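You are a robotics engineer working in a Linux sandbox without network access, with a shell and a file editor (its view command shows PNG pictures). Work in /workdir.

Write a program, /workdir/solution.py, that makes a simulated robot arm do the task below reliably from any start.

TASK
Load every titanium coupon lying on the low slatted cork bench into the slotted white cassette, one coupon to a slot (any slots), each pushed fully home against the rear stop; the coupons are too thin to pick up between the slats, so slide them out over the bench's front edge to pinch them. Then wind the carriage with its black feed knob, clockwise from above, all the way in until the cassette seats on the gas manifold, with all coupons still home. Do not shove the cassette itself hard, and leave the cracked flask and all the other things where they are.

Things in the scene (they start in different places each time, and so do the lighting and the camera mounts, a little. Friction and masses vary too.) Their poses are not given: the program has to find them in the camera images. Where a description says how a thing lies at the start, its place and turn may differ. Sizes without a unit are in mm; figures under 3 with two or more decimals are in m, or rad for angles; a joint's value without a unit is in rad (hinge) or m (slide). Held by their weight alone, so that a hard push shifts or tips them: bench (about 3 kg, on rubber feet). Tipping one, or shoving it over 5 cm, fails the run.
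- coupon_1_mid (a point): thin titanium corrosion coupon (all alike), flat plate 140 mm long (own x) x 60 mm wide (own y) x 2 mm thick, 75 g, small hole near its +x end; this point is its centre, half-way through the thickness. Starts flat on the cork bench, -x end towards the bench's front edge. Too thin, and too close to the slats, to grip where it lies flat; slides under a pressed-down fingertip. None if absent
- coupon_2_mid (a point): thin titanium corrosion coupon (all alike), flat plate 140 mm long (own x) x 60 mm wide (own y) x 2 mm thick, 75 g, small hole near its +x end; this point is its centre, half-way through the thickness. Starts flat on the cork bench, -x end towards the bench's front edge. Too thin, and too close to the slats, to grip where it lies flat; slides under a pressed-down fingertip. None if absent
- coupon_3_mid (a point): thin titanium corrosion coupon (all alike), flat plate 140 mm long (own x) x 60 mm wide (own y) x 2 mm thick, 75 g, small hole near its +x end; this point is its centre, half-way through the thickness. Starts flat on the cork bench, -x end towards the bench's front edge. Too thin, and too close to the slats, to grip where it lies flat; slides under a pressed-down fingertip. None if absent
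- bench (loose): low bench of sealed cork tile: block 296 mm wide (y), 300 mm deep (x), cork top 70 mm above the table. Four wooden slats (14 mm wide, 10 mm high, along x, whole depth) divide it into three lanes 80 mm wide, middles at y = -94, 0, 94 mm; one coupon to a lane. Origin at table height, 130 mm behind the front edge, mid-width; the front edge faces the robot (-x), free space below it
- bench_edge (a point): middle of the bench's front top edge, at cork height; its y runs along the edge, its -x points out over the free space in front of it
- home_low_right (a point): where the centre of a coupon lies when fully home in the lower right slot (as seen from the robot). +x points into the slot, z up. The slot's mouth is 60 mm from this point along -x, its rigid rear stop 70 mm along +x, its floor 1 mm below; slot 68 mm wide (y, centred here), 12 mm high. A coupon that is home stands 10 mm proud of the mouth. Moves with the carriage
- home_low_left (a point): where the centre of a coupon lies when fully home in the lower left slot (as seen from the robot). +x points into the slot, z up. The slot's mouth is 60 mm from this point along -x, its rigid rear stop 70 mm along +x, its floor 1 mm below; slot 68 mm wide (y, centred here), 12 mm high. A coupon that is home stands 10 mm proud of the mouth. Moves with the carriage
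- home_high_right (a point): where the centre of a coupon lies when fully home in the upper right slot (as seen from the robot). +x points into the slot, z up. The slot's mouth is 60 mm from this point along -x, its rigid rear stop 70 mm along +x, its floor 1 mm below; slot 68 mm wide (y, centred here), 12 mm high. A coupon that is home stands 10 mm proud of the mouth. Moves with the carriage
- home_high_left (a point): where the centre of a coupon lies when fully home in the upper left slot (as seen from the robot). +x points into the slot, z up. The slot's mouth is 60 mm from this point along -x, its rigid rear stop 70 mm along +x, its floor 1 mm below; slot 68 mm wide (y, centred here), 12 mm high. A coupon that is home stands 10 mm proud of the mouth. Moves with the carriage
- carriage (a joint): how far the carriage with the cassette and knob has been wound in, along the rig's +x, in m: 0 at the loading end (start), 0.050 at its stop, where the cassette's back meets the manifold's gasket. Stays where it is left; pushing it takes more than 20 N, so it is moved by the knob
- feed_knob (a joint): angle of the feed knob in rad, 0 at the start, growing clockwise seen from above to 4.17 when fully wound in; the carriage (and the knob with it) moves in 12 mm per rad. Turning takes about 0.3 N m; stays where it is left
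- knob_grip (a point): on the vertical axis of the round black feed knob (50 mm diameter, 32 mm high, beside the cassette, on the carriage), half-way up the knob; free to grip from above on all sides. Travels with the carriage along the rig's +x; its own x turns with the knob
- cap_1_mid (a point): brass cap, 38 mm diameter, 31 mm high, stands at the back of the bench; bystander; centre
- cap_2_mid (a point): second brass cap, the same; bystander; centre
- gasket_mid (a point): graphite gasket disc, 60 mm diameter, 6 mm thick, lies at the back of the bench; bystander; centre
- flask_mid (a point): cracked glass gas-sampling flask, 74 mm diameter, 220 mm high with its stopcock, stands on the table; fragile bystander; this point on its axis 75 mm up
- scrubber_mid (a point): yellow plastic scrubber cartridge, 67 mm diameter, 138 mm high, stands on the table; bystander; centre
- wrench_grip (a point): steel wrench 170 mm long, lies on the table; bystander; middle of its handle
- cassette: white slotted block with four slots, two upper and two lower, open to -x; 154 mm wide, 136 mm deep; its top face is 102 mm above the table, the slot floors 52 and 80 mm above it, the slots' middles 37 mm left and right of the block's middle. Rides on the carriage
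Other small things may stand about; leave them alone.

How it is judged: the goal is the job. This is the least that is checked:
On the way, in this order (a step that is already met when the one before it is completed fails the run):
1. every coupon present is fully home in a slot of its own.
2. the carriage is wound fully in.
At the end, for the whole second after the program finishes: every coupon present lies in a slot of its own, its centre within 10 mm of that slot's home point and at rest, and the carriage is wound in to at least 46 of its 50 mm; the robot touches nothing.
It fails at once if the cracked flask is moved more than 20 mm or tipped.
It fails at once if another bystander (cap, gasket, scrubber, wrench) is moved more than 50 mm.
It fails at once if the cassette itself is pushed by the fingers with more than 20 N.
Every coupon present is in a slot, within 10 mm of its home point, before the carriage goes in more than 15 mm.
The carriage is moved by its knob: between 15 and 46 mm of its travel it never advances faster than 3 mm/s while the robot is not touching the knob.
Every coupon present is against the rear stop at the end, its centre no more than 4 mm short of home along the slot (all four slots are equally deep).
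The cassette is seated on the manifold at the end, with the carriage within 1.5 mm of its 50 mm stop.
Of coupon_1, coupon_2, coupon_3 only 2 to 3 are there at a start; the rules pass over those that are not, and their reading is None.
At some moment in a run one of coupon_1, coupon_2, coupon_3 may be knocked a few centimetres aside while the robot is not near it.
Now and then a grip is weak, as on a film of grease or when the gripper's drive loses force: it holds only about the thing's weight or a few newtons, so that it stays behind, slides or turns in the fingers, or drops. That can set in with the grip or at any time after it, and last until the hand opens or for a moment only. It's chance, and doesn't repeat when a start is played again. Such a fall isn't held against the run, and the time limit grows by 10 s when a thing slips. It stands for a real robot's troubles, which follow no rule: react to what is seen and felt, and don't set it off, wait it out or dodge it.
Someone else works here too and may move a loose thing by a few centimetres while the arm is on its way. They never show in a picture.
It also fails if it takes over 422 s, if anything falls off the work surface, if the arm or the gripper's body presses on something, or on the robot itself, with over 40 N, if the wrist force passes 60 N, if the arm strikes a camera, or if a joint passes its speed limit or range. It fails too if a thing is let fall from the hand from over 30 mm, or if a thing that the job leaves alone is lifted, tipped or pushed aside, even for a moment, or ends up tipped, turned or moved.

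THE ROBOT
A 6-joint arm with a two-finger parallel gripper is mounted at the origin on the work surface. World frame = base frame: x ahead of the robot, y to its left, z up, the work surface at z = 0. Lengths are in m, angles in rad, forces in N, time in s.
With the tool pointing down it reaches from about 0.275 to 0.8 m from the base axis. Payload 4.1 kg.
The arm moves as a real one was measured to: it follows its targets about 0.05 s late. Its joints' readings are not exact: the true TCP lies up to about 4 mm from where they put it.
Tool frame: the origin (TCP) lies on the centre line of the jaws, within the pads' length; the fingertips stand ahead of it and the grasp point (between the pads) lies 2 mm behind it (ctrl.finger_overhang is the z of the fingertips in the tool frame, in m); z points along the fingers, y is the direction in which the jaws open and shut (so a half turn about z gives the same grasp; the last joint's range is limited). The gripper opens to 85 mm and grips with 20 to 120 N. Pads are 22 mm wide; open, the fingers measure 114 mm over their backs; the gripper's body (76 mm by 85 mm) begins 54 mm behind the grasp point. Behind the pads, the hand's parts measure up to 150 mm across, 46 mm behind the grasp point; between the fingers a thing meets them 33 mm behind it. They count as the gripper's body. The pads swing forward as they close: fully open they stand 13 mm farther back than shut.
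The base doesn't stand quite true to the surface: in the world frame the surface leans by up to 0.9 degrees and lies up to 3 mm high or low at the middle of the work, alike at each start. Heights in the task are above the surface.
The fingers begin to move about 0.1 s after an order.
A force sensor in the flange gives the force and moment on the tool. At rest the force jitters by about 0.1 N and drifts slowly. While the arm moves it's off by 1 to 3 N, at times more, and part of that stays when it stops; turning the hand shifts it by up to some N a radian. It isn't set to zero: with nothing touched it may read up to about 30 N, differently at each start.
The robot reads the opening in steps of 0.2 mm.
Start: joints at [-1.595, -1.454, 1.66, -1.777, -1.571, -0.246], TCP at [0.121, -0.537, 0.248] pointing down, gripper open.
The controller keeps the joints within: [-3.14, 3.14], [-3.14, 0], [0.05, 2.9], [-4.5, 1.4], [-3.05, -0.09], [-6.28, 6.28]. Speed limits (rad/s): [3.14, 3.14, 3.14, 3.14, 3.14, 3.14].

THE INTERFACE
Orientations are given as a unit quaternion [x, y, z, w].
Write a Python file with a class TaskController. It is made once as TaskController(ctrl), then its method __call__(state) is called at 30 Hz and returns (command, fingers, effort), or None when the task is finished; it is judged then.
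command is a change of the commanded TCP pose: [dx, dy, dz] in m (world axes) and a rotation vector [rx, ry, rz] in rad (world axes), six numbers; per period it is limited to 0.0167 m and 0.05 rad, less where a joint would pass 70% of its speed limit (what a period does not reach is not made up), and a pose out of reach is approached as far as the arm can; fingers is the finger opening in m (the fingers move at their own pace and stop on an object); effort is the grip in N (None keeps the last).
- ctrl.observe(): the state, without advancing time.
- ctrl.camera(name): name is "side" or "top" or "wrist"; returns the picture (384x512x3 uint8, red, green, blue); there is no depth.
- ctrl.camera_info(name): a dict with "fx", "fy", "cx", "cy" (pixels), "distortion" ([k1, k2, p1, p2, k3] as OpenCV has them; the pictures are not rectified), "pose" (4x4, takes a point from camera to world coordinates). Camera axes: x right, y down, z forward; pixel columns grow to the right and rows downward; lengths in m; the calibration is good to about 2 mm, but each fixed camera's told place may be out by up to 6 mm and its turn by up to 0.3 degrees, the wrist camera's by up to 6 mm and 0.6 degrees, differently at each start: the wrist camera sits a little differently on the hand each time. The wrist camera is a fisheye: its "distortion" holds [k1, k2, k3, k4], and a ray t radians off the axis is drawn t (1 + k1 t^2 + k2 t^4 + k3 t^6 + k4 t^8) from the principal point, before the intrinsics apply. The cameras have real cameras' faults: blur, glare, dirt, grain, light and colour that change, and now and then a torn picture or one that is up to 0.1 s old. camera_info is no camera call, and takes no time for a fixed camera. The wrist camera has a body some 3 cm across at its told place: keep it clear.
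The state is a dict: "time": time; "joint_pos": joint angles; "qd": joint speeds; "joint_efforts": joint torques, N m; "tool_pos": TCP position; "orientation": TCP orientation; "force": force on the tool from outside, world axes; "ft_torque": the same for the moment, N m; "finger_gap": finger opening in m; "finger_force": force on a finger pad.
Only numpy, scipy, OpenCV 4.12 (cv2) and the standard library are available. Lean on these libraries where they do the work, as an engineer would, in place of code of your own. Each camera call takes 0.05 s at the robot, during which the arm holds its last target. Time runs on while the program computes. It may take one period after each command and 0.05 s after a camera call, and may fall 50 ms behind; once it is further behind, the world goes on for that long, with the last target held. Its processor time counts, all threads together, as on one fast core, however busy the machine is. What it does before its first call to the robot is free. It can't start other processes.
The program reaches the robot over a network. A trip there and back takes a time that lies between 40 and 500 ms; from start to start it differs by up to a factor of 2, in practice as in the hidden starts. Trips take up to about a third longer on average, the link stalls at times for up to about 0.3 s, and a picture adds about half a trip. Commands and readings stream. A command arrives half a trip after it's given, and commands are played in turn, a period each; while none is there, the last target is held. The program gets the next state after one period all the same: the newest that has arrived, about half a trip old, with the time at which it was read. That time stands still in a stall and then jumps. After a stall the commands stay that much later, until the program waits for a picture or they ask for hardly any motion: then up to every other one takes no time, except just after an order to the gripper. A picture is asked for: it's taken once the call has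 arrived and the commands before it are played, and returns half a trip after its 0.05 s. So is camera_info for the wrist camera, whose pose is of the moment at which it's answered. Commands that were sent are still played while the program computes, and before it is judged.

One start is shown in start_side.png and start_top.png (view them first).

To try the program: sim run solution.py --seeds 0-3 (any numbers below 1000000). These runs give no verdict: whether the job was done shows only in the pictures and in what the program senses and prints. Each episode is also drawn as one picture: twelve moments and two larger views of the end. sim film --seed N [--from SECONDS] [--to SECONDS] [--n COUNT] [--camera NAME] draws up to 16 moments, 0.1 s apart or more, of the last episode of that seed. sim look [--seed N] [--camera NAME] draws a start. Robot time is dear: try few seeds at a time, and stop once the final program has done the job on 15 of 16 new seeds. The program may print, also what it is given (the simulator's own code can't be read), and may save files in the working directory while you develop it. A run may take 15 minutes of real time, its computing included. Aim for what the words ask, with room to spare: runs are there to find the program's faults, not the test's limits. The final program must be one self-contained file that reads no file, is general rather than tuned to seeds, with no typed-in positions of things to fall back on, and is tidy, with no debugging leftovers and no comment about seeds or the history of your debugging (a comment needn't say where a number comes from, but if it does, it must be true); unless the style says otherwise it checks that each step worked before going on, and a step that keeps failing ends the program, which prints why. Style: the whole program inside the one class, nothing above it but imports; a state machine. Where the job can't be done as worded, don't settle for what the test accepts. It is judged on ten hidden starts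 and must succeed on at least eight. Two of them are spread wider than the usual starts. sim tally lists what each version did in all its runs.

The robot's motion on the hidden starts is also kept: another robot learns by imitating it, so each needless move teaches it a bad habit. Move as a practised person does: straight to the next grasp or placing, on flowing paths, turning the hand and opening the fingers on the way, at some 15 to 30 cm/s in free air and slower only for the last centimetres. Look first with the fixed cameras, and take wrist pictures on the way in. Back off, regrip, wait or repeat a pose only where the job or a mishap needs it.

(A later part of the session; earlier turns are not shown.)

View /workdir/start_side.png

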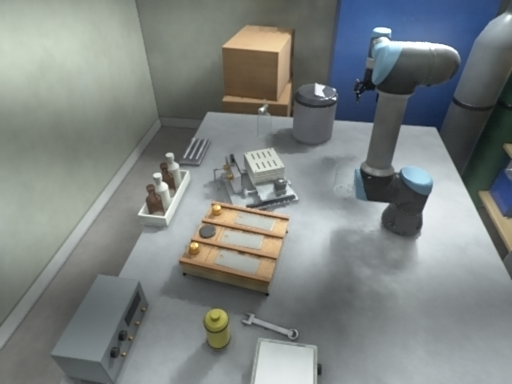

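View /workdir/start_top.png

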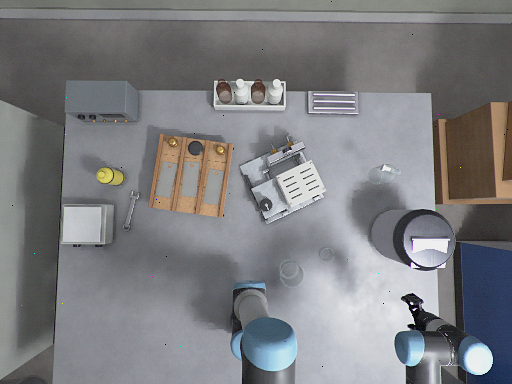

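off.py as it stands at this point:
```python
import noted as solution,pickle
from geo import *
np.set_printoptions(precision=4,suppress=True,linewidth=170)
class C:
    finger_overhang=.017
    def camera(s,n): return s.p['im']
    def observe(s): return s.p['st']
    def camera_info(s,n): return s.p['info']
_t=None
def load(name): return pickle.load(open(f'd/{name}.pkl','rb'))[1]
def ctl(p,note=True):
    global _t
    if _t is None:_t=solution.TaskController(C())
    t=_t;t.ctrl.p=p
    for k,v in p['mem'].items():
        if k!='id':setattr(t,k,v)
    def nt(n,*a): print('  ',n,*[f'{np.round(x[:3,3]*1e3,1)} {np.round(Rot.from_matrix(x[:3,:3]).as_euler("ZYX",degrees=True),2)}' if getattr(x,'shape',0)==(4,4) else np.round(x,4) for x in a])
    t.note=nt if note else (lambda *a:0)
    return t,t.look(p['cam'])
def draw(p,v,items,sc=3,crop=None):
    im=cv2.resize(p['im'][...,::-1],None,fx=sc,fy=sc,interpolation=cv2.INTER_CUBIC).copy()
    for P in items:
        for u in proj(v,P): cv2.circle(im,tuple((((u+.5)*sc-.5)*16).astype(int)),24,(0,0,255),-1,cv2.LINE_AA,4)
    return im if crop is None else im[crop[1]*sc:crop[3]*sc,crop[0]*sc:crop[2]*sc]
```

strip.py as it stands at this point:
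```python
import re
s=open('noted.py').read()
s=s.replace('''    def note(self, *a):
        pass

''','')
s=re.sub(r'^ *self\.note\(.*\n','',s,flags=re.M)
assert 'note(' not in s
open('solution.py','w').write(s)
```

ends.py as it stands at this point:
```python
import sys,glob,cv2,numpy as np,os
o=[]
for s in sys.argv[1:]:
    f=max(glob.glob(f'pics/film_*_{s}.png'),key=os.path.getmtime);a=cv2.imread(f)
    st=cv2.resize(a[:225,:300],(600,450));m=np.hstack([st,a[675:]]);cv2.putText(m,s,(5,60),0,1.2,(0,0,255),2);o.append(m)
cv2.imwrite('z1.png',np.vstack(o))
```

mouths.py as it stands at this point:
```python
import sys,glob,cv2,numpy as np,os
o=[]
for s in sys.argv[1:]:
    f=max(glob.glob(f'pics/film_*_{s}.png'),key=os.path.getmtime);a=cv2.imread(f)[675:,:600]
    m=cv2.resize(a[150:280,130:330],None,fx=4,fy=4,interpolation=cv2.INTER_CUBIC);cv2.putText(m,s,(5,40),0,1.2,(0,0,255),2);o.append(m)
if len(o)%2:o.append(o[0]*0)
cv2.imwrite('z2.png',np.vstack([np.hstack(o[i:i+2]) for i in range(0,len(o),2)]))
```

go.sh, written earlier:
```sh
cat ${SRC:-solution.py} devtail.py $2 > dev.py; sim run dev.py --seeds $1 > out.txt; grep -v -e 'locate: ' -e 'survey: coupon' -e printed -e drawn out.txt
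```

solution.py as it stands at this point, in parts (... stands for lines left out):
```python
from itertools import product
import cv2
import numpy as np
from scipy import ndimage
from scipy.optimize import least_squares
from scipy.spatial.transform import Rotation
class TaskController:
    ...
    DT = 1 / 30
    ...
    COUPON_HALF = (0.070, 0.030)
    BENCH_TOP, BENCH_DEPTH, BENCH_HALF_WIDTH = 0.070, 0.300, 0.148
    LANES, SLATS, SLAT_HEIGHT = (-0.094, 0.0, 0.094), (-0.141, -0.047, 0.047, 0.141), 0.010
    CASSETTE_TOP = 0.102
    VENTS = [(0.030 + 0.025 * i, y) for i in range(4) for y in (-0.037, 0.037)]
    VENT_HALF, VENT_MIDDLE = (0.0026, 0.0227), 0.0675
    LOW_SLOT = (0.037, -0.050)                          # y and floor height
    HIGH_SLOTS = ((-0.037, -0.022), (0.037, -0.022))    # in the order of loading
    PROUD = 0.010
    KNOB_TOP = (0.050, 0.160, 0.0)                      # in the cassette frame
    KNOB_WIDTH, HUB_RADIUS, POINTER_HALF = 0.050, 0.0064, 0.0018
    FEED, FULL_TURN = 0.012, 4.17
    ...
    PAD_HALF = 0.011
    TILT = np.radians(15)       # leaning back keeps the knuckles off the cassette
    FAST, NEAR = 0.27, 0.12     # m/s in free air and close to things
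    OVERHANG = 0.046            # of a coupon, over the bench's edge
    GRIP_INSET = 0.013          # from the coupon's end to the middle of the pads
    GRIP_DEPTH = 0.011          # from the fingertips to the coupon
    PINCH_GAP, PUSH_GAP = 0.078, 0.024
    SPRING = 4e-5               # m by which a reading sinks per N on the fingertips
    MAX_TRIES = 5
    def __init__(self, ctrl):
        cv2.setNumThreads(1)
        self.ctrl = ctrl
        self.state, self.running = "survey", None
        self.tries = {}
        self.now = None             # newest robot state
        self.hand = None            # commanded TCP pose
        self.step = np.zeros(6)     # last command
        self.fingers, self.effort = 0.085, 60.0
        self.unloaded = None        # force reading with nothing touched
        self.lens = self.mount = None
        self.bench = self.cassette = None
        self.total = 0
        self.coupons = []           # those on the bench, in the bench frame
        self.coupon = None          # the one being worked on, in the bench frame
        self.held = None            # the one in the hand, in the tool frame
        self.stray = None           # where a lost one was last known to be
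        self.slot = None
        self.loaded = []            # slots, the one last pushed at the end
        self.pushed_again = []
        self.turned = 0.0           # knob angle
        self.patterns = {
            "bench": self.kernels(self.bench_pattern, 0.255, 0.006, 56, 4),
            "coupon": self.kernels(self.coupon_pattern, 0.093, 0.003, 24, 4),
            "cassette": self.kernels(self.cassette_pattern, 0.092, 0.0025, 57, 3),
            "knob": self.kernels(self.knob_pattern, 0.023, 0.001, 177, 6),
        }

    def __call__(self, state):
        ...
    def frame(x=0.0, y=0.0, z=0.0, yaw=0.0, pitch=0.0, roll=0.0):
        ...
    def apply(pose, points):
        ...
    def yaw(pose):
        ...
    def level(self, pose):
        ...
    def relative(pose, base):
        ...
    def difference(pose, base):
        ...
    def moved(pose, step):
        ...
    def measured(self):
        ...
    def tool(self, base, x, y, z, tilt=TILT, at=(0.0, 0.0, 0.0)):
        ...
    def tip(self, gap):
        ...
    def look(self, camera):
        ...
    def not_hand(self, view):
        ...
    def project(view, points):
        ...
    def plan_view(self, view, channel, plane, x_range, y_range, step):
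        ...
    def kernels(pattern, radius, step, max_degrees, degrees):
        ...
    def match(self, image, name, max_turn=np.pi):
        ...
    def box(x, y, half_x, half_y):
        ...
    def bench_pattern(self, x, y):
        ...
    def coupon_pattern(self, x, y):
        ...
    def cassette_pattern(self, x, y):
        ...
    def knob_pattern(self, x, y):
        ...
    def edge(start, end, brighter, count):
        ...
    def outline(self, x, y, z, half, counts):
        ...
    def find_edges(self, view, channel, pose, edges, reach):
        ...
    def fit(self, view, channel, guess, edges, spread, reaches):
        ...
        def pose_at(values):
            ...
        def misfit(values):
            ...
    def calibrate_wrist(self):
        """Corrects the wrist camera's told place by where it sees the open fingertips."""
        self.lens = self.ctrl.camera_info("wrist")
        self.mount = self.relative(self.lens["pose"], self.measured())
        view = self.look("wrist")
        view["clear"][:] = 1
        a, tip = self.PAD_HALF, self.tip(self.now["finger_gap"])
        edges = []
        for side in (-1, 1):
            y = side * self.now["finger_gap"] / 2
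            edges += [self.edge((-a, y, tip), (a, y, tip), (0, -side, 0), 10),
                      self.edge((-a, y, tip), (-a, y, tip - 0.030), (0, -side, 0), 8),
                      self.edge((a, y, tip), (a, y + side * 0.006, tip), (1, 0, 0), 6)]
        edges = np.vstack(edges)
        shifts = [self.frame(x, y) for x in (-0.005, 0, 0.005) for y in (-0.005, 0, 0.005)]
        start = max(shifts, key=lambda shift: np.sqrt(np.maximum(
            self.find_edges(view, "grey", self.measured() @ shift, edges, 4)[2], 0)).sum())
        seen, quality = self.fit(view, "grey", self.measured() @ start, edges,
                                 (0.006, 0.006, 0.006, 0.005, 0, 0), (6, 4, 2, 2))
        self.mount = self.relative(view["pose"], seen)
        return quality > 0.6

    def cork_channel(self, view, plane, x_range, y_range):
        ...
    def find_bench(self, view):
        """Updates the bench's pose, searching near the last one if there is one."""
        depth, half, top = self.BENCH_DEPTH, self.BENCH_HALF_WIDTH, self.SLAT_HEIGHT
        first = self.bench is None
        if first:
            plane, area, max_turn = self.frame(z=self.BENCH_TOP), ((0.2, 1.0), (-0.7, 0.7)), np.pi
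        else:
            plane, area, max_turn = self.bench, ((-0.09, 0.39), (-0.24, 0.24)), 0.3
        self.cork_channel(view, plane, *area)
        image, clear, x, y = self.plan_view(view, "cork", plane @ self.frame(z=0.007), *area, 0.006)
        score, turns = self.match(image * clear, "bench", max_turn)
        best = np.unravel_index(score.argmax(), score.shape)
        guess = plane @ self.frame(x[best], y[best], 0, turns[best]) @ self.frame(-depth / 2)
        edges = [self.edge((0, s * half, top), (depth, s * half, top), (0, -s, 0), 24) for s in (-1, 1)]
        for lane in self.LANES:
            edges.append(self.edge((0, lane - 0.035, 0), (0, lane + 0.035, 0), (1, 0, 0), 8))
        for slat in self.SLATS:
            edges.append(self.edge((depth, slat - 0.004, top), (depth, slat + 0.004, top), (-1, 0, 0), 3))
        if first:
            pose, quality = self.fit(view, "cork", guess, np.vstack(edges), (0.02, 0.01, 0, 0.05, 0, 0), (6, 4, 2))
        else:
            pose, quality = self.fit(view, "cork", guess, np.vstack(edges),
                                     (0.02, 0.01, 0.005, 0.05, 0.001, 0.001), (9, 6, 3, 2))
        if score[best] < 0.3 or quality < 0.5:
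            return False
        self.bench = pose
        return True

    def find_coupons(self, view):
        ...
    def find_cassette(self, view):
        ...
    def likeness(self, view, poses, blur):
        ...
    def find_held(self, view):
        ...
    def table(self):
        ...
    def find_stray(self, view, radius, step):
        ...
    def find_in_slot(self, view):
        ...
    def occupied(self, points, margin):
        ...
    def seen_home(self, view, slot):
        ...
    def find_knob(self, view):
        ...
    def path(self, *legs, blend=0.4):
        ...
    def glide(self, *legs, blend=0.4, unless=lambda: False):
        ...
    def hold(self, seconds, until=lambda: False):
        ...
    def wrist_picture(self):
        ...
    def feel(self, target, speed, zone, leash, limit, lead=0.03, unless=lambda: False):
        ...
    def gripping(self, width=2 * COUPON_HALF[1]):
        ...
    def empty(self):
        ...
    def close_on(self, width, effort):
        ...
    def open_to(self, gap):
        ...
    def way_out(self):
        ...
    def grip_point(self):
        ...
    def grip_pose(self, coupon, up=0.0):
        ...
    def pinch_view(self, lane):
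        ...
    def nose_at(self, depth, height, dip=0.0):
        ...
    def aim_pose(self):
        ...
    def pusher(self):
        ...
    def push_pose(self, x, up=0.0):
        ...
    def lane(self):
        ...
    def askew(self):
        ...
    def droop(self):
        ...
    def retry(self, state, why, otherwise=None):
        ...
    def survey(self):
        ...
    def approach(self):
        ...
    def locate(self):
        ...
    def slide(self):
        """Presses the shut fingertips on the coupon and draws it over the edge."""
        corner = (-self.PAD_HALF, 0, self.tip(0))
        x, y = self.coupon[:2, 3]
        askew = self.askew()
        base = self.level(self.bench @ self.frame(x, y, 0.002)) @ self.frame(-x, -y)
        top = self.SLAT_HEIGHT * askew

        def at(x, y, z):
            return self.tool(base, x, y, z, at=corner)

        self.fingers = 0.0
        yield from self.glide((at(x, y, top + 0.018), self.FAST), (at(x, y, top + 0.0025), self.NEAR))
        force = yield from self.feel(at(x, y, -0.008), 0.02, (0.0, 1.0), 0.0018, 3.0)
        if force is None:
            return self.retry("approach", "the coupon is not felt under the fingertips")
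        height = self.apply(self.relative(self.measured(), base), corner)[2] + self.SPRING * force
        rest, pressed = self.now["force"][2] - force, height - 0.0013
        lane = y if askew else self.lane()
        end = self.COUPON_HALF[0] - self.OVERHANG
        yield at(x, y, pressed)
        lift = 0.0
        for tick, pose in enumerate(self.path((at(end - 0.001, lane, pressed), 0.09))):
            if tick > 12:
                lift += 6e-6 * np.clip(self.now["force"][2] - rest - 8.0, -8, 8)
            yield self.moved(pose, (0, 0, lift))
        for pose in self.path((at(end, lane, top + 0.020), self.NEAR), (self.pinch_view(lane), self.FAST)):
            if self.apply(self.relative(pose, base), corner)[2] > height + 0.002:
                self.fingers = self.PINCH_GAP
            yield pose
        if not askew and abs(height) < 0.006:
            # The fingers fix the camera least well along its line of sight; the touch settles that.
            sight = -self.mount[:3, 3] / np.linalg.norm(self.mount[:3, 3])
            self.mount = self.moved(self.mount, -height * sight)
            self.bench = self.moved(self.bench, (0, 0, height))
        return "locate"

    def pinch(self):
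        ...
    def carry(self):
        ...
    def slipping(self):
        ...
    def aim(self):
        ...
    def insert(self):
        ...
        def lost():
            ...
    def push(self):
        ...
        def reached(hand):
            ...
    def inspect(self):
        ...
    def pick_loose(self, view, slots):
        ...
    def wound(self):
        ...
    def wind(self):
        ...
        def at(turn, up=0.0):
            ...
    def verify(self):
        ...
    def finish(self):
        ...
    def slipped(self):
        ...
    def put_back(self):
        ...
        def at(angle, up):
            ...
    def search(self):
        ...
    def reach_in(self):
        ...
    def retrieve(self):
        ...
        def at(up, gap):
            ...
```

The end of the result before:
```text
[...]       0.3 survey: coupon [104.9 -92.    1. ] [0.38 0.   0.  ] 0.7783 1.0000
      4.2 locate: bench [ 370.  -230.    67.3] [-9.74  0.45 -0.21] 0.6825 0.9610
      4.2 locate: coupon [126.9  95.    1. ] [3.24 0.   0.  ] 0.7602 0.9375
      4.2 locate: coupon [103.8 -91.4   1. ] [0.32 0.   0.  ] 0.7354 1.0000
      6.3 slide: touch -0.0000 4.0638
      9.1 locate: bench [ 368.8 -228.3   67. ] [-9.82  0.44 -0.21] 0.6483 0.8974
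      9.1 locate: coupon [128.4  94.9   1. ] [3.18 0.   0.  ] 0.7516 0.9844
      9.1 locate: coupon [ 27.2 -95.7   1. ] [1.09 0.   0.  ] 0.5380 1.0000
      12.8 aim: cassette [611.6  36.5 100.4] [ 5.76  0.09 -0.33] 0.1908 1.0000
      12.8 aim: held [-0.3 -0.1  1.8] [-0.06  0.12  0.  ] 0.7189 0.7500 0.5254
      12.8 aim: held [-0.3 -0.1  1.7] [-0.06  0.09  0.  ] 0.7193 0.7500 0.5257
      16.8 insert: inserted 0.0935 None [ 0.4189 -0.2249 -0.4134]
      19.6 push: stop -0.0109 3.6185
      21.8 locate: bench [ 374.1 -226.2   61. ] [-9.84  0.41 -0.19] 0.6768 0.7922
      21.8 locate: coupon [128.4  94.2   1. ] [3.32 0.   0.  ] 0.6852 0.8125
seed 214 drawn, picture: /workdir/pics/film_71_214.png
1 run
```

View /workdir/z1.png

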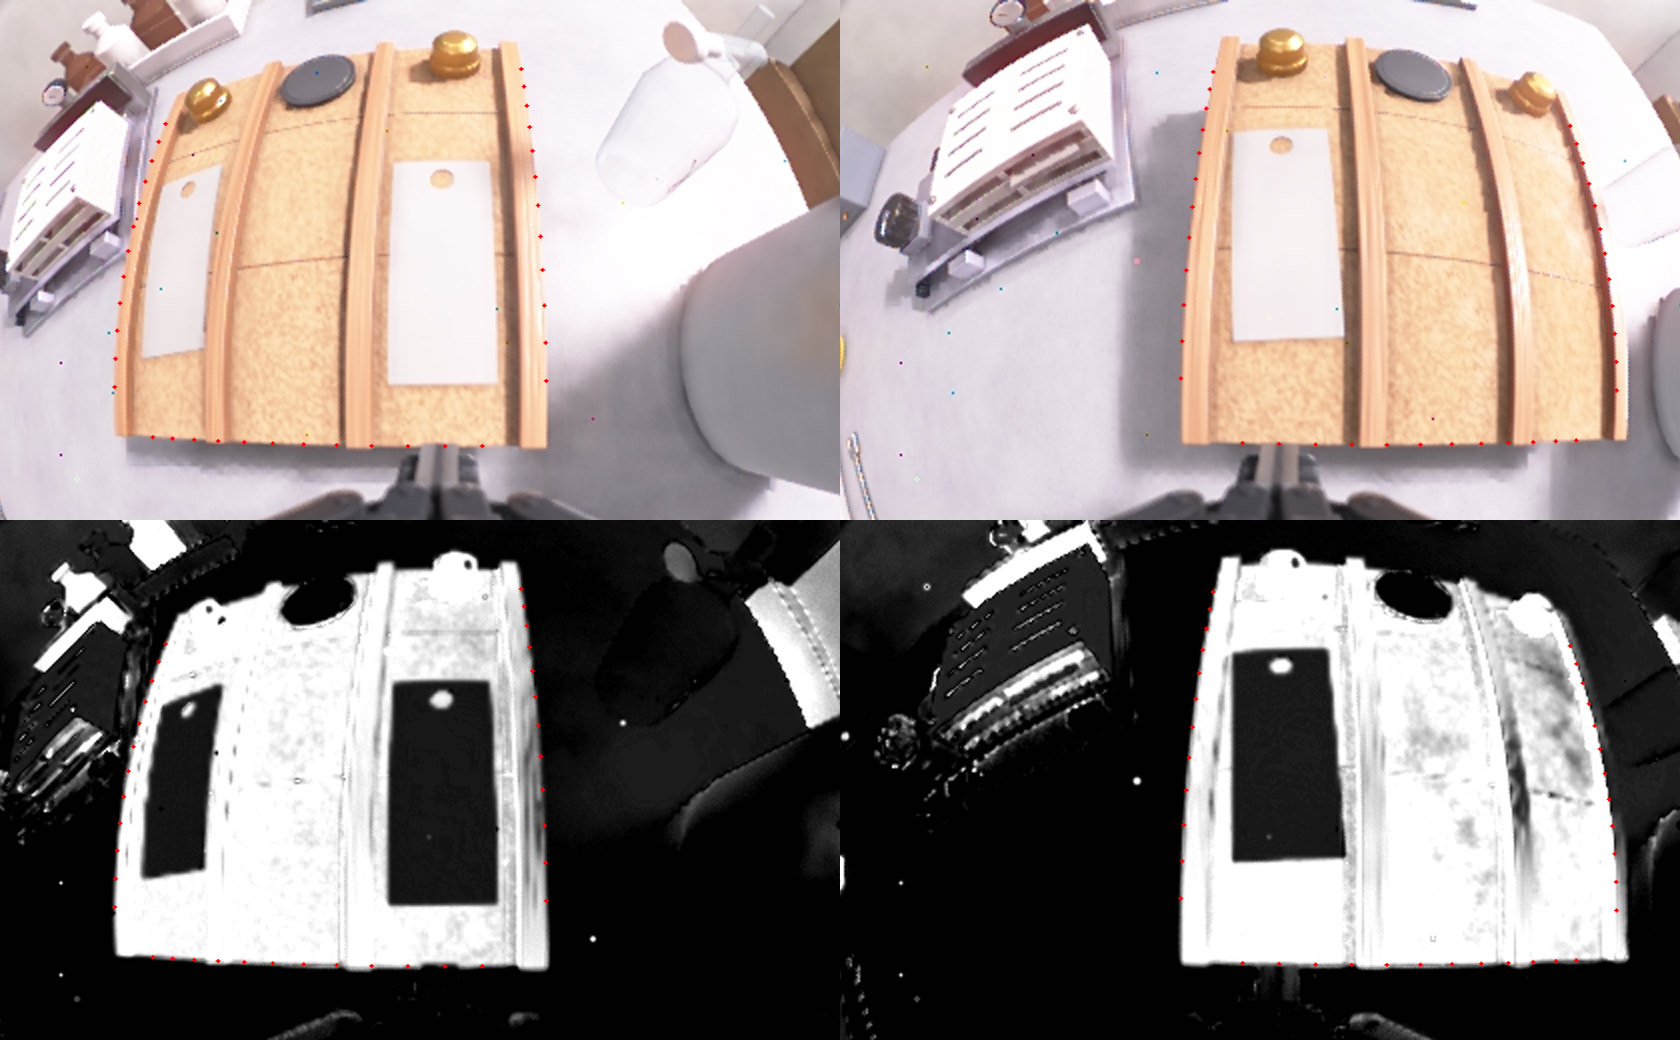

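```bash
cd /workdir && python3 - <<'E'
s=open('noted.py').read()
def r(a,b):
    global s
    assert s.count(a)==1,(s.count(a),a)
    s=s.replace(a,b)
r('''        if first:
            pose, quality = self.fit(view, "cork", guess, np.vstack(edges), (0.02, 0.01, 0, 0.05, 0, 0), (6, 4, 2))
        else:
            pose, quality = self.fit(view, "cork", guess, np.vstack(edges),
                                     (0.02, 0.01, 0.005, 0.05, 0.001, 0.001), (9, 6, 3, 2))
''','''        edges = np.vstack(edges)
        if not first:
            pose, quality = self.fit(view, "cork", guess, edges, (0.02, 0.01, 0.005, 0.05, 0.001, 0.001), (9, 6, 3, 2))
        # The height can't be seen from above, and a picture must not overrule what has been felt.
        if first or (self.touched and abs(pose[2, 3] - guess[2, 3]) > 0.0025):
            pose, quality = self.fit(view, "cork", guess, edges, (0.02, 0.01, 0, 0.05, 0, 0), (6, 4, 2))
''')
r('''        self.total = 0
''','''        self.touched = False        # whether the bench's height has been felt
        self.total = 0
''')
r('''        top = self.SLAT_HEIGHT * askew
''','''        top = self.SLAT_HEIGHT * askew + (0.0 if self.touched else max(self.BENCH_TOP - self.bench[2, 3], 0.0))
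''')
r('''            self.bench = self.moved(self.bench, (0, 0, height))
''','''            self.bench, self.touched = self.moved(self.bench, (0, 0, height)), True
''')
open('noted.py','w').write(s)
E
python3 - <<'E'
from off import *
import glob,os
D=[]
for f in sorted(glob.glob('d/0*.pkl'),key=os.path.getmtime)[7:]:
    for p in [p for p in load(f[2:-4]) if p['tag'].startswith('locate')][1:]:
        t,v=ctl(p,False);B=t.bench;t.touched=False;t.find_bench(v);dz=(t.bench-B)[2,3]*1e3;D.append(dz)
        if abs(dz)>2.4:
            t,v=ctl(p);t.touched=True;print(f,p['tag'],dz);t.find_bench(v);t.find_coupons(v)
print(len(D),np.sort(D)[[0,1,2,3,-4,-3,-2,-1]],np.std(D))
E
```

```text
114 [-1.7592 -1.6856 -1.471  -1.406   1.1428  1.3344  1.4516  1.8992] 0.5809458143368564
```

```bash
cd /workdir && python3 - <<'E'
from off import *
p=load('100808_25782')[-1]
t,v=ctl(p);t.touched=True;t.find_bench(v);t.find_coupons(v)
E
python3 strip.py; awk 'length>120' solution.py; md5sum solution.py; sim run solution.py --seeds 214,130-133 | grep -v -e drawn -e printed; sim tally | tail -1; python3 ends.py 130 131 132 133; python3 mouths.py 214 130 131 132 133
```

View /workdir/z1.png

View /workdir/z2.png

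```text
   bench [ 374.9 -227.7   66.9] [-9.97  0.44 -0.21] 0.6768 0.5844
   coupon [126.4  95.    1. ] [3.48 0.   0.  ] 0.7214 1.0
80e025bfe23d2840d248e13b52ef1491  solution.py
seed 214: ran (57.82 s, 1.76 s of it while the program computed)
  peaks (forces smoothed over 0.04 s; joint_speed as a share of its limit): {'wrist_N': 21.43, 'joint_speed': 0.46}; upsets: ['coupon_3 knocked at 23.4 s']
    49.6 s: a coupon does not look home.
    Done: 2 coupons home, carriage in by 49.8 mm.
seed 130: ran (51.68 s, 1.55 s of it while the program computed)
  peaks (forces smoothed over 0.04 s; joint_speed as a share of its limit): {'wrist_N': 17.81, 'joint_speed': 0.41}
    Done: 2 coupons home, carriage in by 50.0 mm.
seed 131: ran (47.82 s, 1.38 s of it while the program computed)
  peaks (forces smoothed over 0.04 s; joint_speed as a share of its limit): {'wrist_N': 22.02, 'joint_speed': 0.41}
    Done: 2 coupons home, carriage in by 49.9 mm.
seed 132: ran (75.83 s, 1.89 s of it while the program computed)
  peaks (forces smoothed over 0.04 s; joint_speed as a share of its limit): {'wrist_N': 18.93, 'joint_speed': 0.42}
    13.0 s: the coupon slips in the fingers.
    Done: 3 coupons home, carriage in by 50.0 mm.
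seed 133: ran (66.23 s, 2.33 s of it while the program computed)
  peaks (forces smoothed over 0.04 s; joint_speed as a share of its limit): {'wrist_N': 20.46, 'joint_speed': 0.41}
    17.6 s: the coupon may have stayed behind in the slot.
    Done: 3 coupons home, carriage in by 50.0 mm.
5 run
version 30, solution.py as it stands: 5 runs, on seeds 130-133,214; peak wrist force 22 N, highest fall 1 mm, largest shift of a thing to be left alone 0 mm
```

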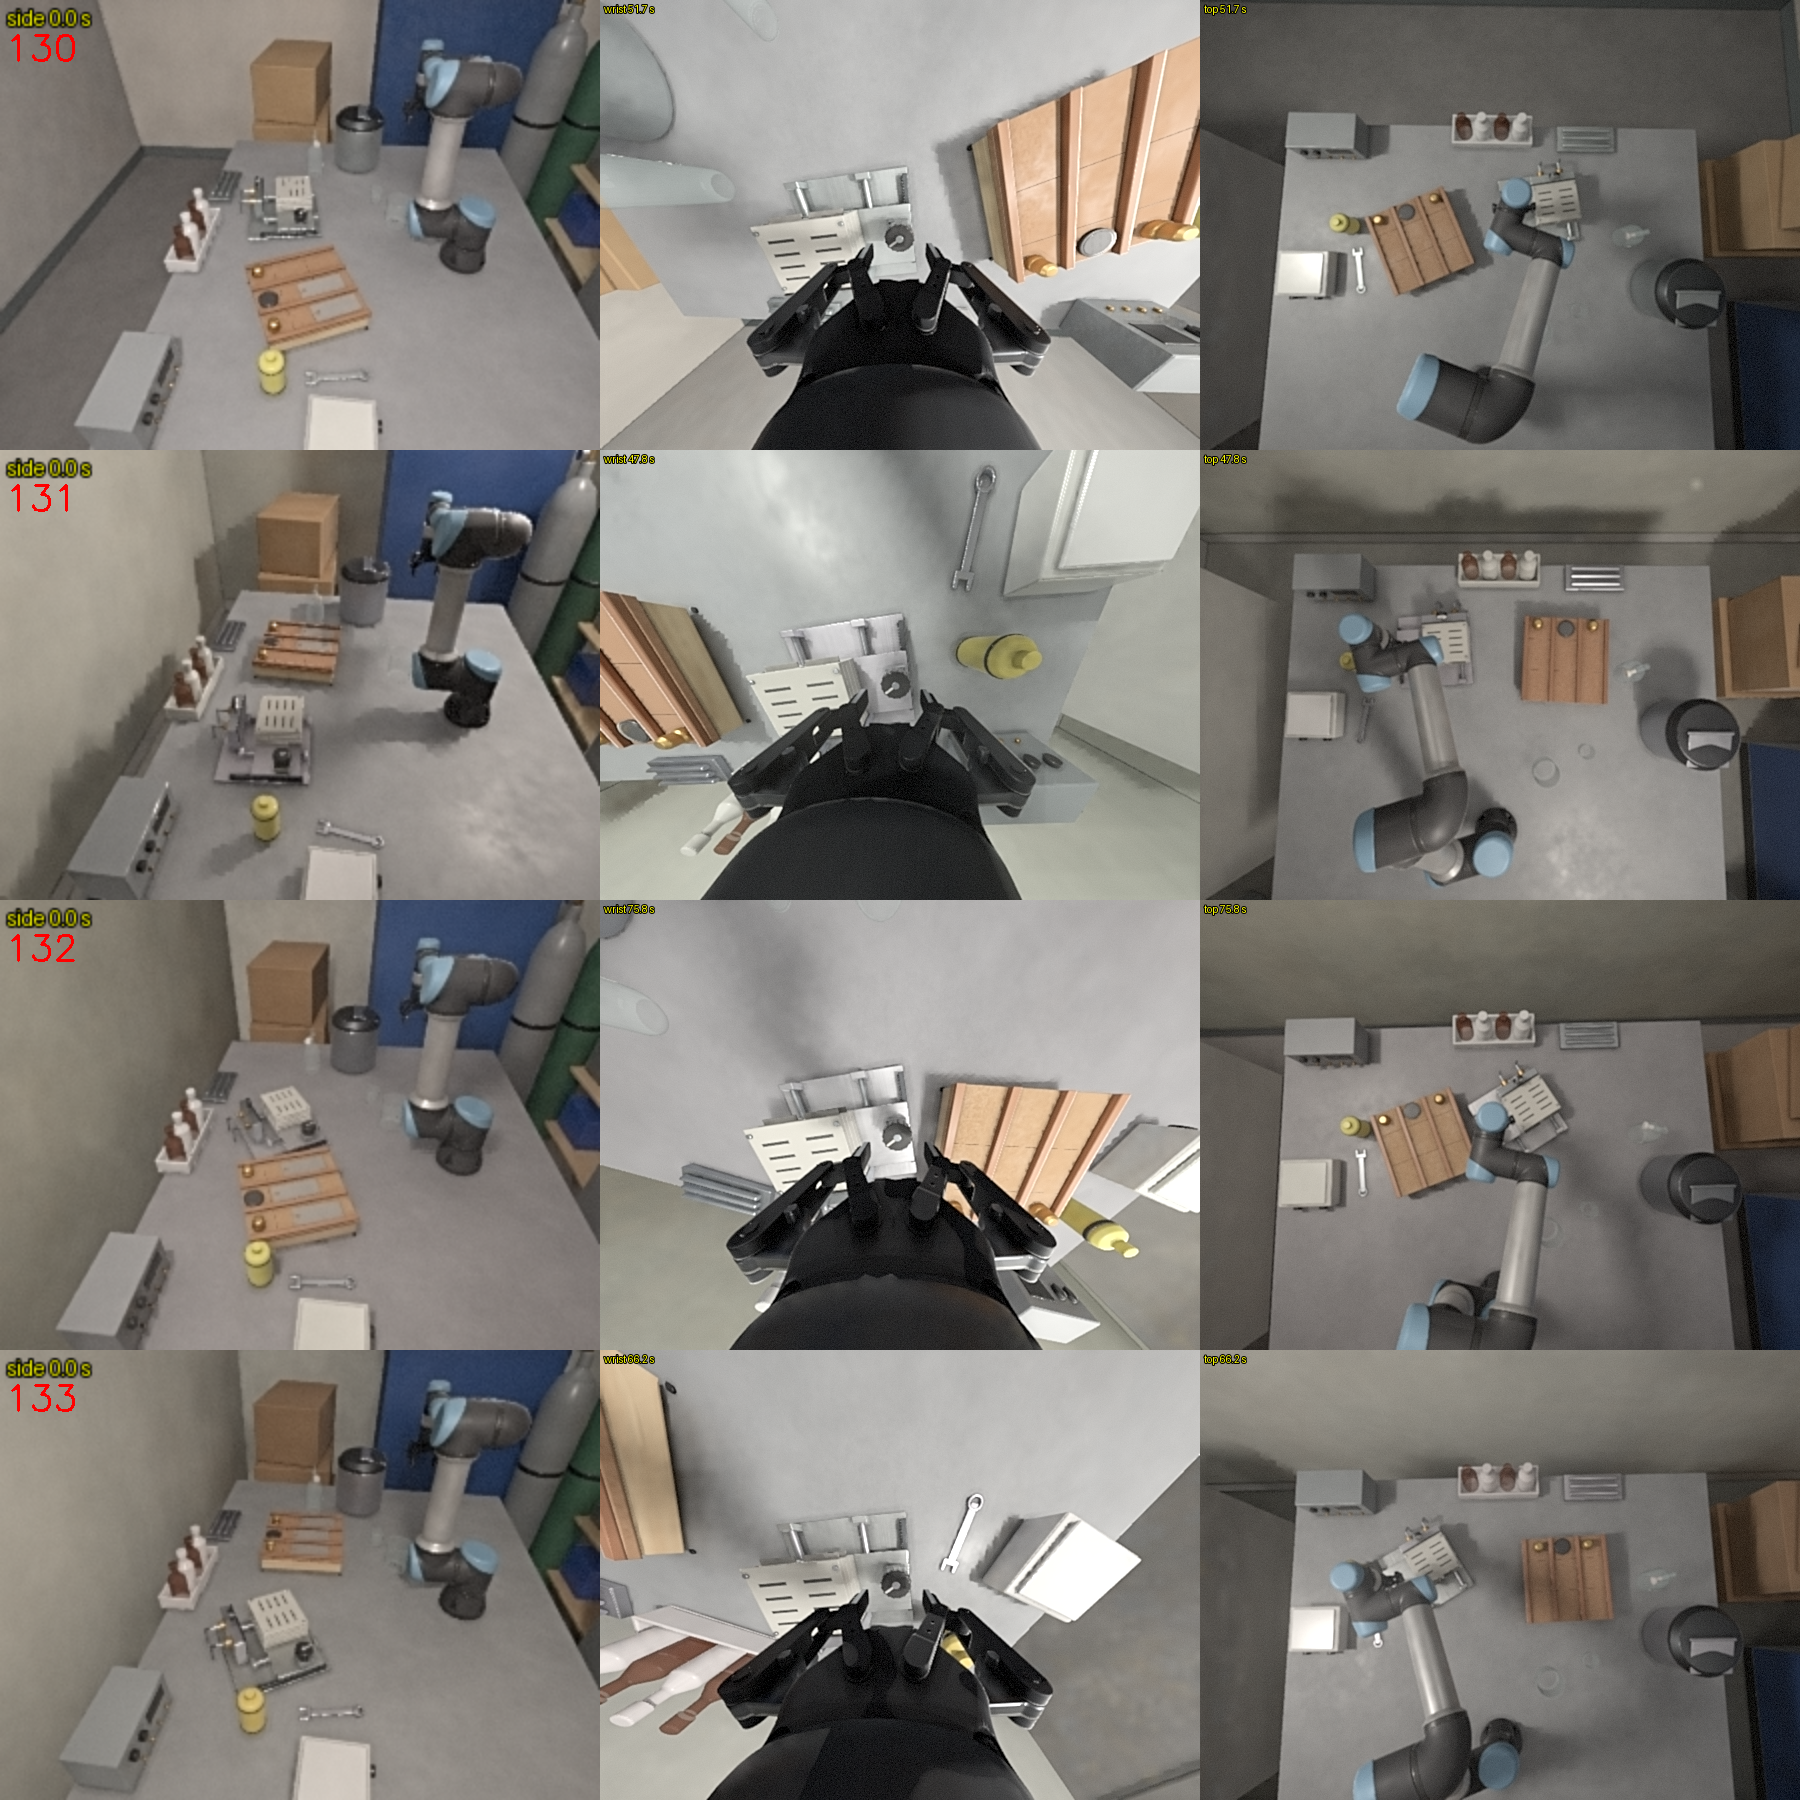

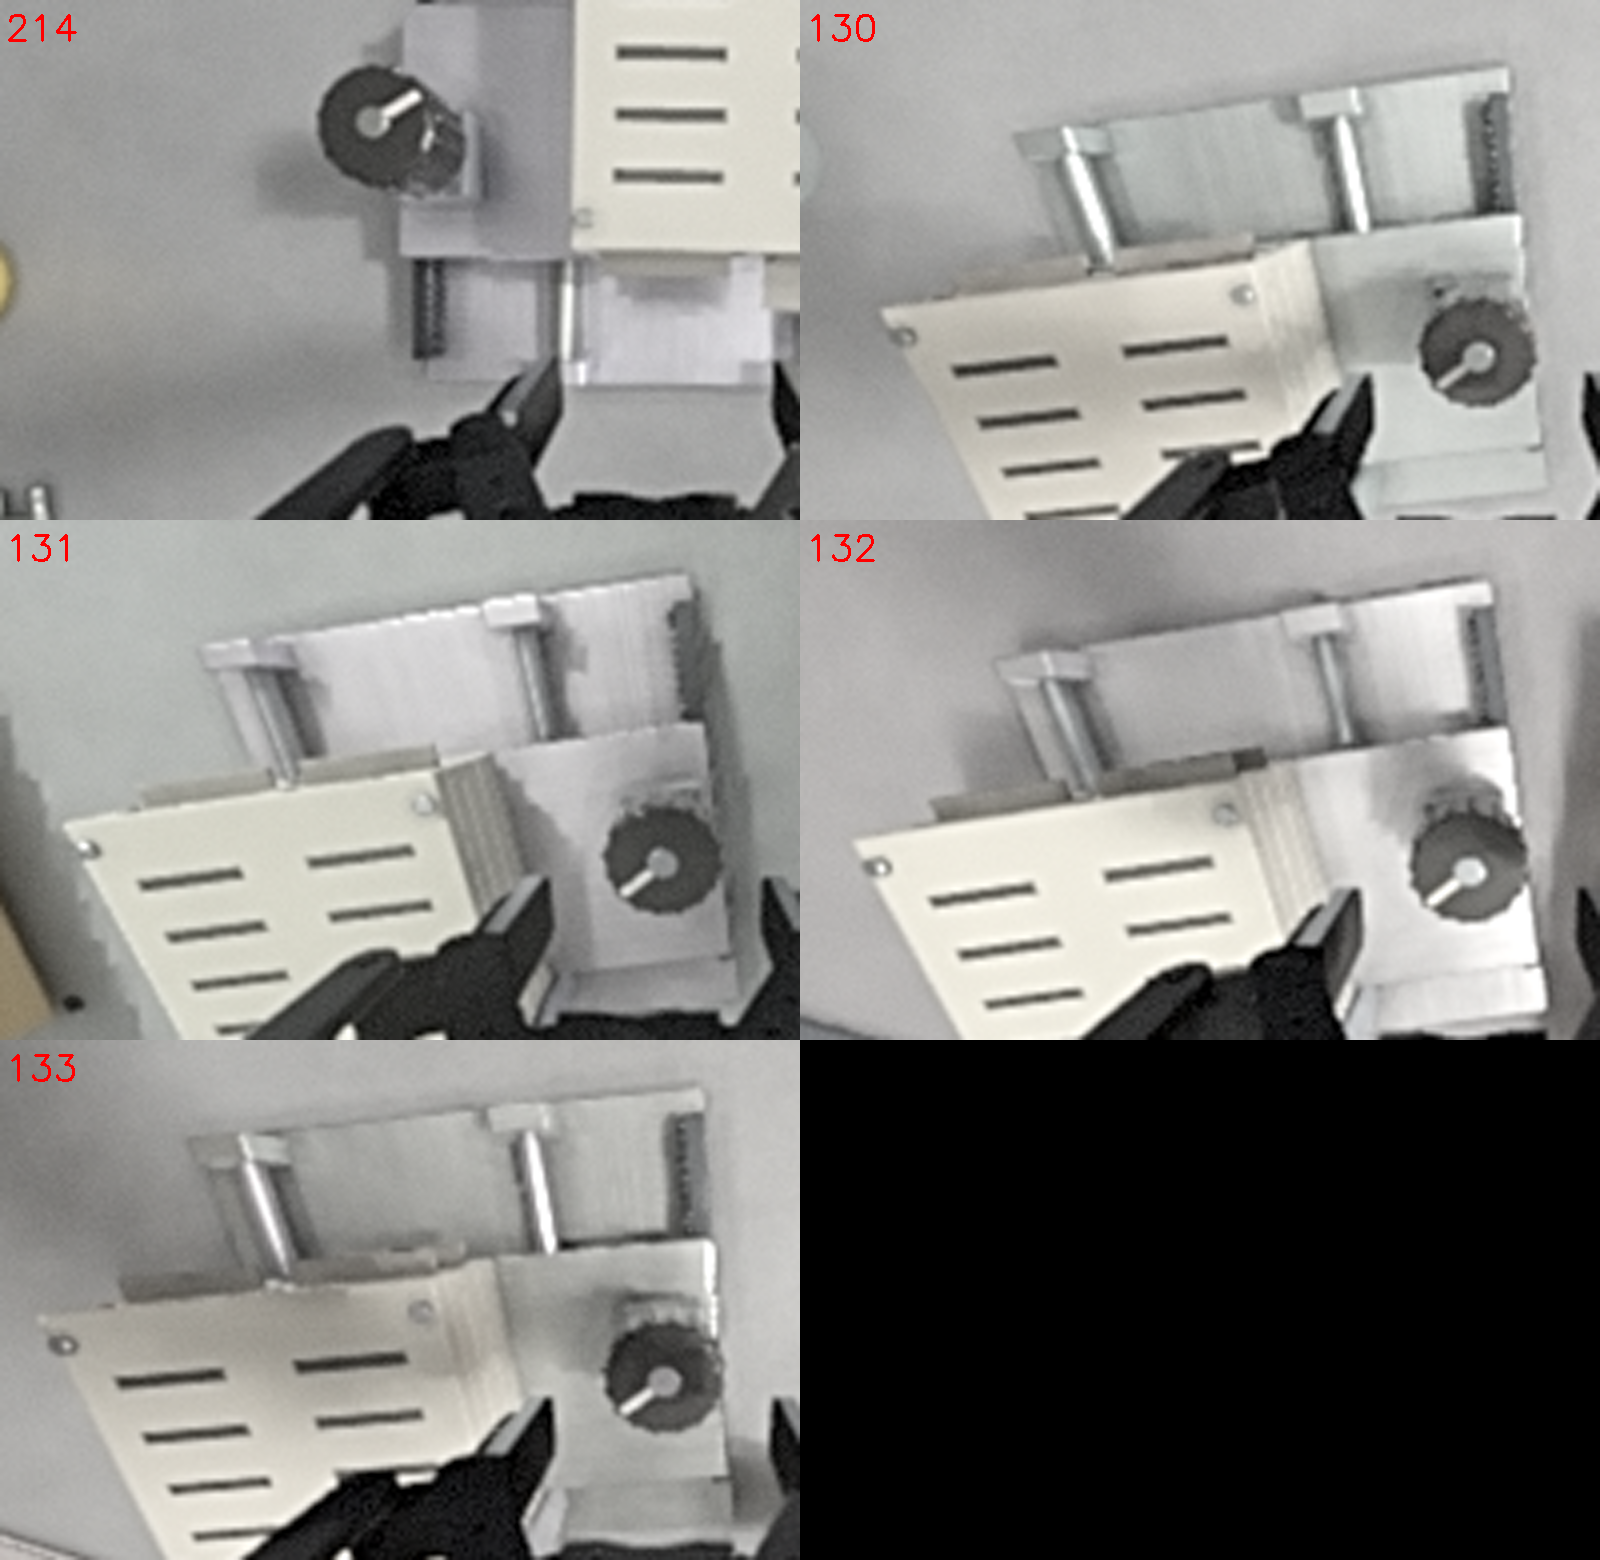

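```bash
cd /workdir && SRC=noted.py sh go.sh 214 | grep -e ' id' -e home -e inspect; I=$(awk '/ id /{print $2}' out.txt); python3 - <<E
from off import *
np.set_printoptions(precision=0,suppress=True,linewidth=220)
o=[]
for p in load('$I'):
    if p['tag'].split()[0] in('inspect','verify'):
        o.append(cv2.resize(p['im'][100:260,100:380,::-1],None,fx=3.3,fy=3.3,interpolation=cv2.INTER_CUBIC))
        t,v=ctl(p,False)
        if p['tag'][0]=='v':t.find_knob(v)
        t.find_cassette(v)
        for y,floor in t.HIGH_SLOTS:
            m,c,x,_=t.plan_view(v,'metal',t.cassette@t.frame(0,y,floor+.002),(-.046,0),(-.024,.024),.001)
            print(p['tag'],y,(np.median(m[...,1]/(4*m[...,0]+10),axis=1)[::-1]*1e3)[2::2],'\n     ',np.median(m[...,0],axis=1)[::-1][2::2])
cv2.imwrite('z1.png',np.hstack(o[:2]))
E
```

View /workdir/z1.png

```text
    id 101314_25782
      38.2 inspect: cassette [613.6  35.1 103.9] [ 5.72  0.21 -0.47] 0.2094 1.0000
      38.2 inspect: home (-0.037, -0.022) 0.0050 0.0136 0.0147 False
      46.4 verify: home (0.037, -0.022) 0.0650 0.0000 0.0000 False
    49.2 s: a coupon does not look home.
      55.8 inspect: cassette [663.4  39.  103.7] [ 5.8   0.07 -0.25] 0.2098 1.0000
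      55.8 inspect: home (-0.037, -0.022) 0.0050 0.0183 0.0091 False
    Done: 2 coupons home, carriage in by 49.9 mm.
inspect 38.2 -0.037 [66. 43. 37. 34. 30. 26. 22. 20. 18. 17. 16. 12.  4.  2.  2.  0.  1. -1.  0. -2. -2. -2.] 
      [192. 215. 217. 218. 220. 226. 231. 232. 235. 236. 237. 225. 200. 202. 200. 194. 191. 191. 189. 189. 192. 191.]
inspect 38.2 0.037 [66. 56. 50. 43. 30. 18.  8.  5.  1.  5. -0.  3.  2. -0. -2.  0. -2. -1. -2. -2. -2. -2.] 
      [177. 196. 204. 204. 173. 156. 159. 163. 167. 171. 143. 138. 159. 173. 183. 194. 206. 211. 215. 215. 215. 216.]
verify 46.4 -0.037 [ 4.  2.  2.  0.  0.  0.  0.  0.  0.  0.  0.  3. 15. 20. 21. 17. 13. 11.  7.  3. -0. -2.] 
      [253. 254. 254. 255. 255. 255. 255. 255. 255. 255. 255. 251. 223. 211. 207. 203. 202. 203. 203. 202. 200. 198.]
verify 46.4 0.037 [4. 2. 0. 0. 0. 0. 0. 0. 0. 0. 0. 0. 0. 0. 0. 0. 0. 0. 0. 0. 0. 0.] 
      [250. 253. 253. 254. 255. 255. 255. 255. 255. 255. 255. 255. 255. 255. 255. 255. 255. 255. 255. 255. 255. 255.]
inspect 55.8 -0.037 [69. 53. 40. 36. 32. 29. 25. 23. 21. 19. 16. 13. 24. 21. 19. 15.  8.  7.  3.  3.  3.  3.] 
      [197. 211. 219. 221. 224. 229. 234. 235. 238. 240. 240. 242. 213. 202. 200. 201. 202. 206. 208. 208. 206. 207.]
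inspect 55.8 0.037 [74. 57. 49. 48. 37. 26. 19. 16. 11.  6. -0. -4. -4. -2. -2. -2. -2. -2. -2. -3. -3. -3.] 
      [178. 200. 207. 206. 176. 156. 158. 163. 173. 189. 219. 232. 244. 246. 247. 248. 248. 249. 248. 248. 248. 248.]
```

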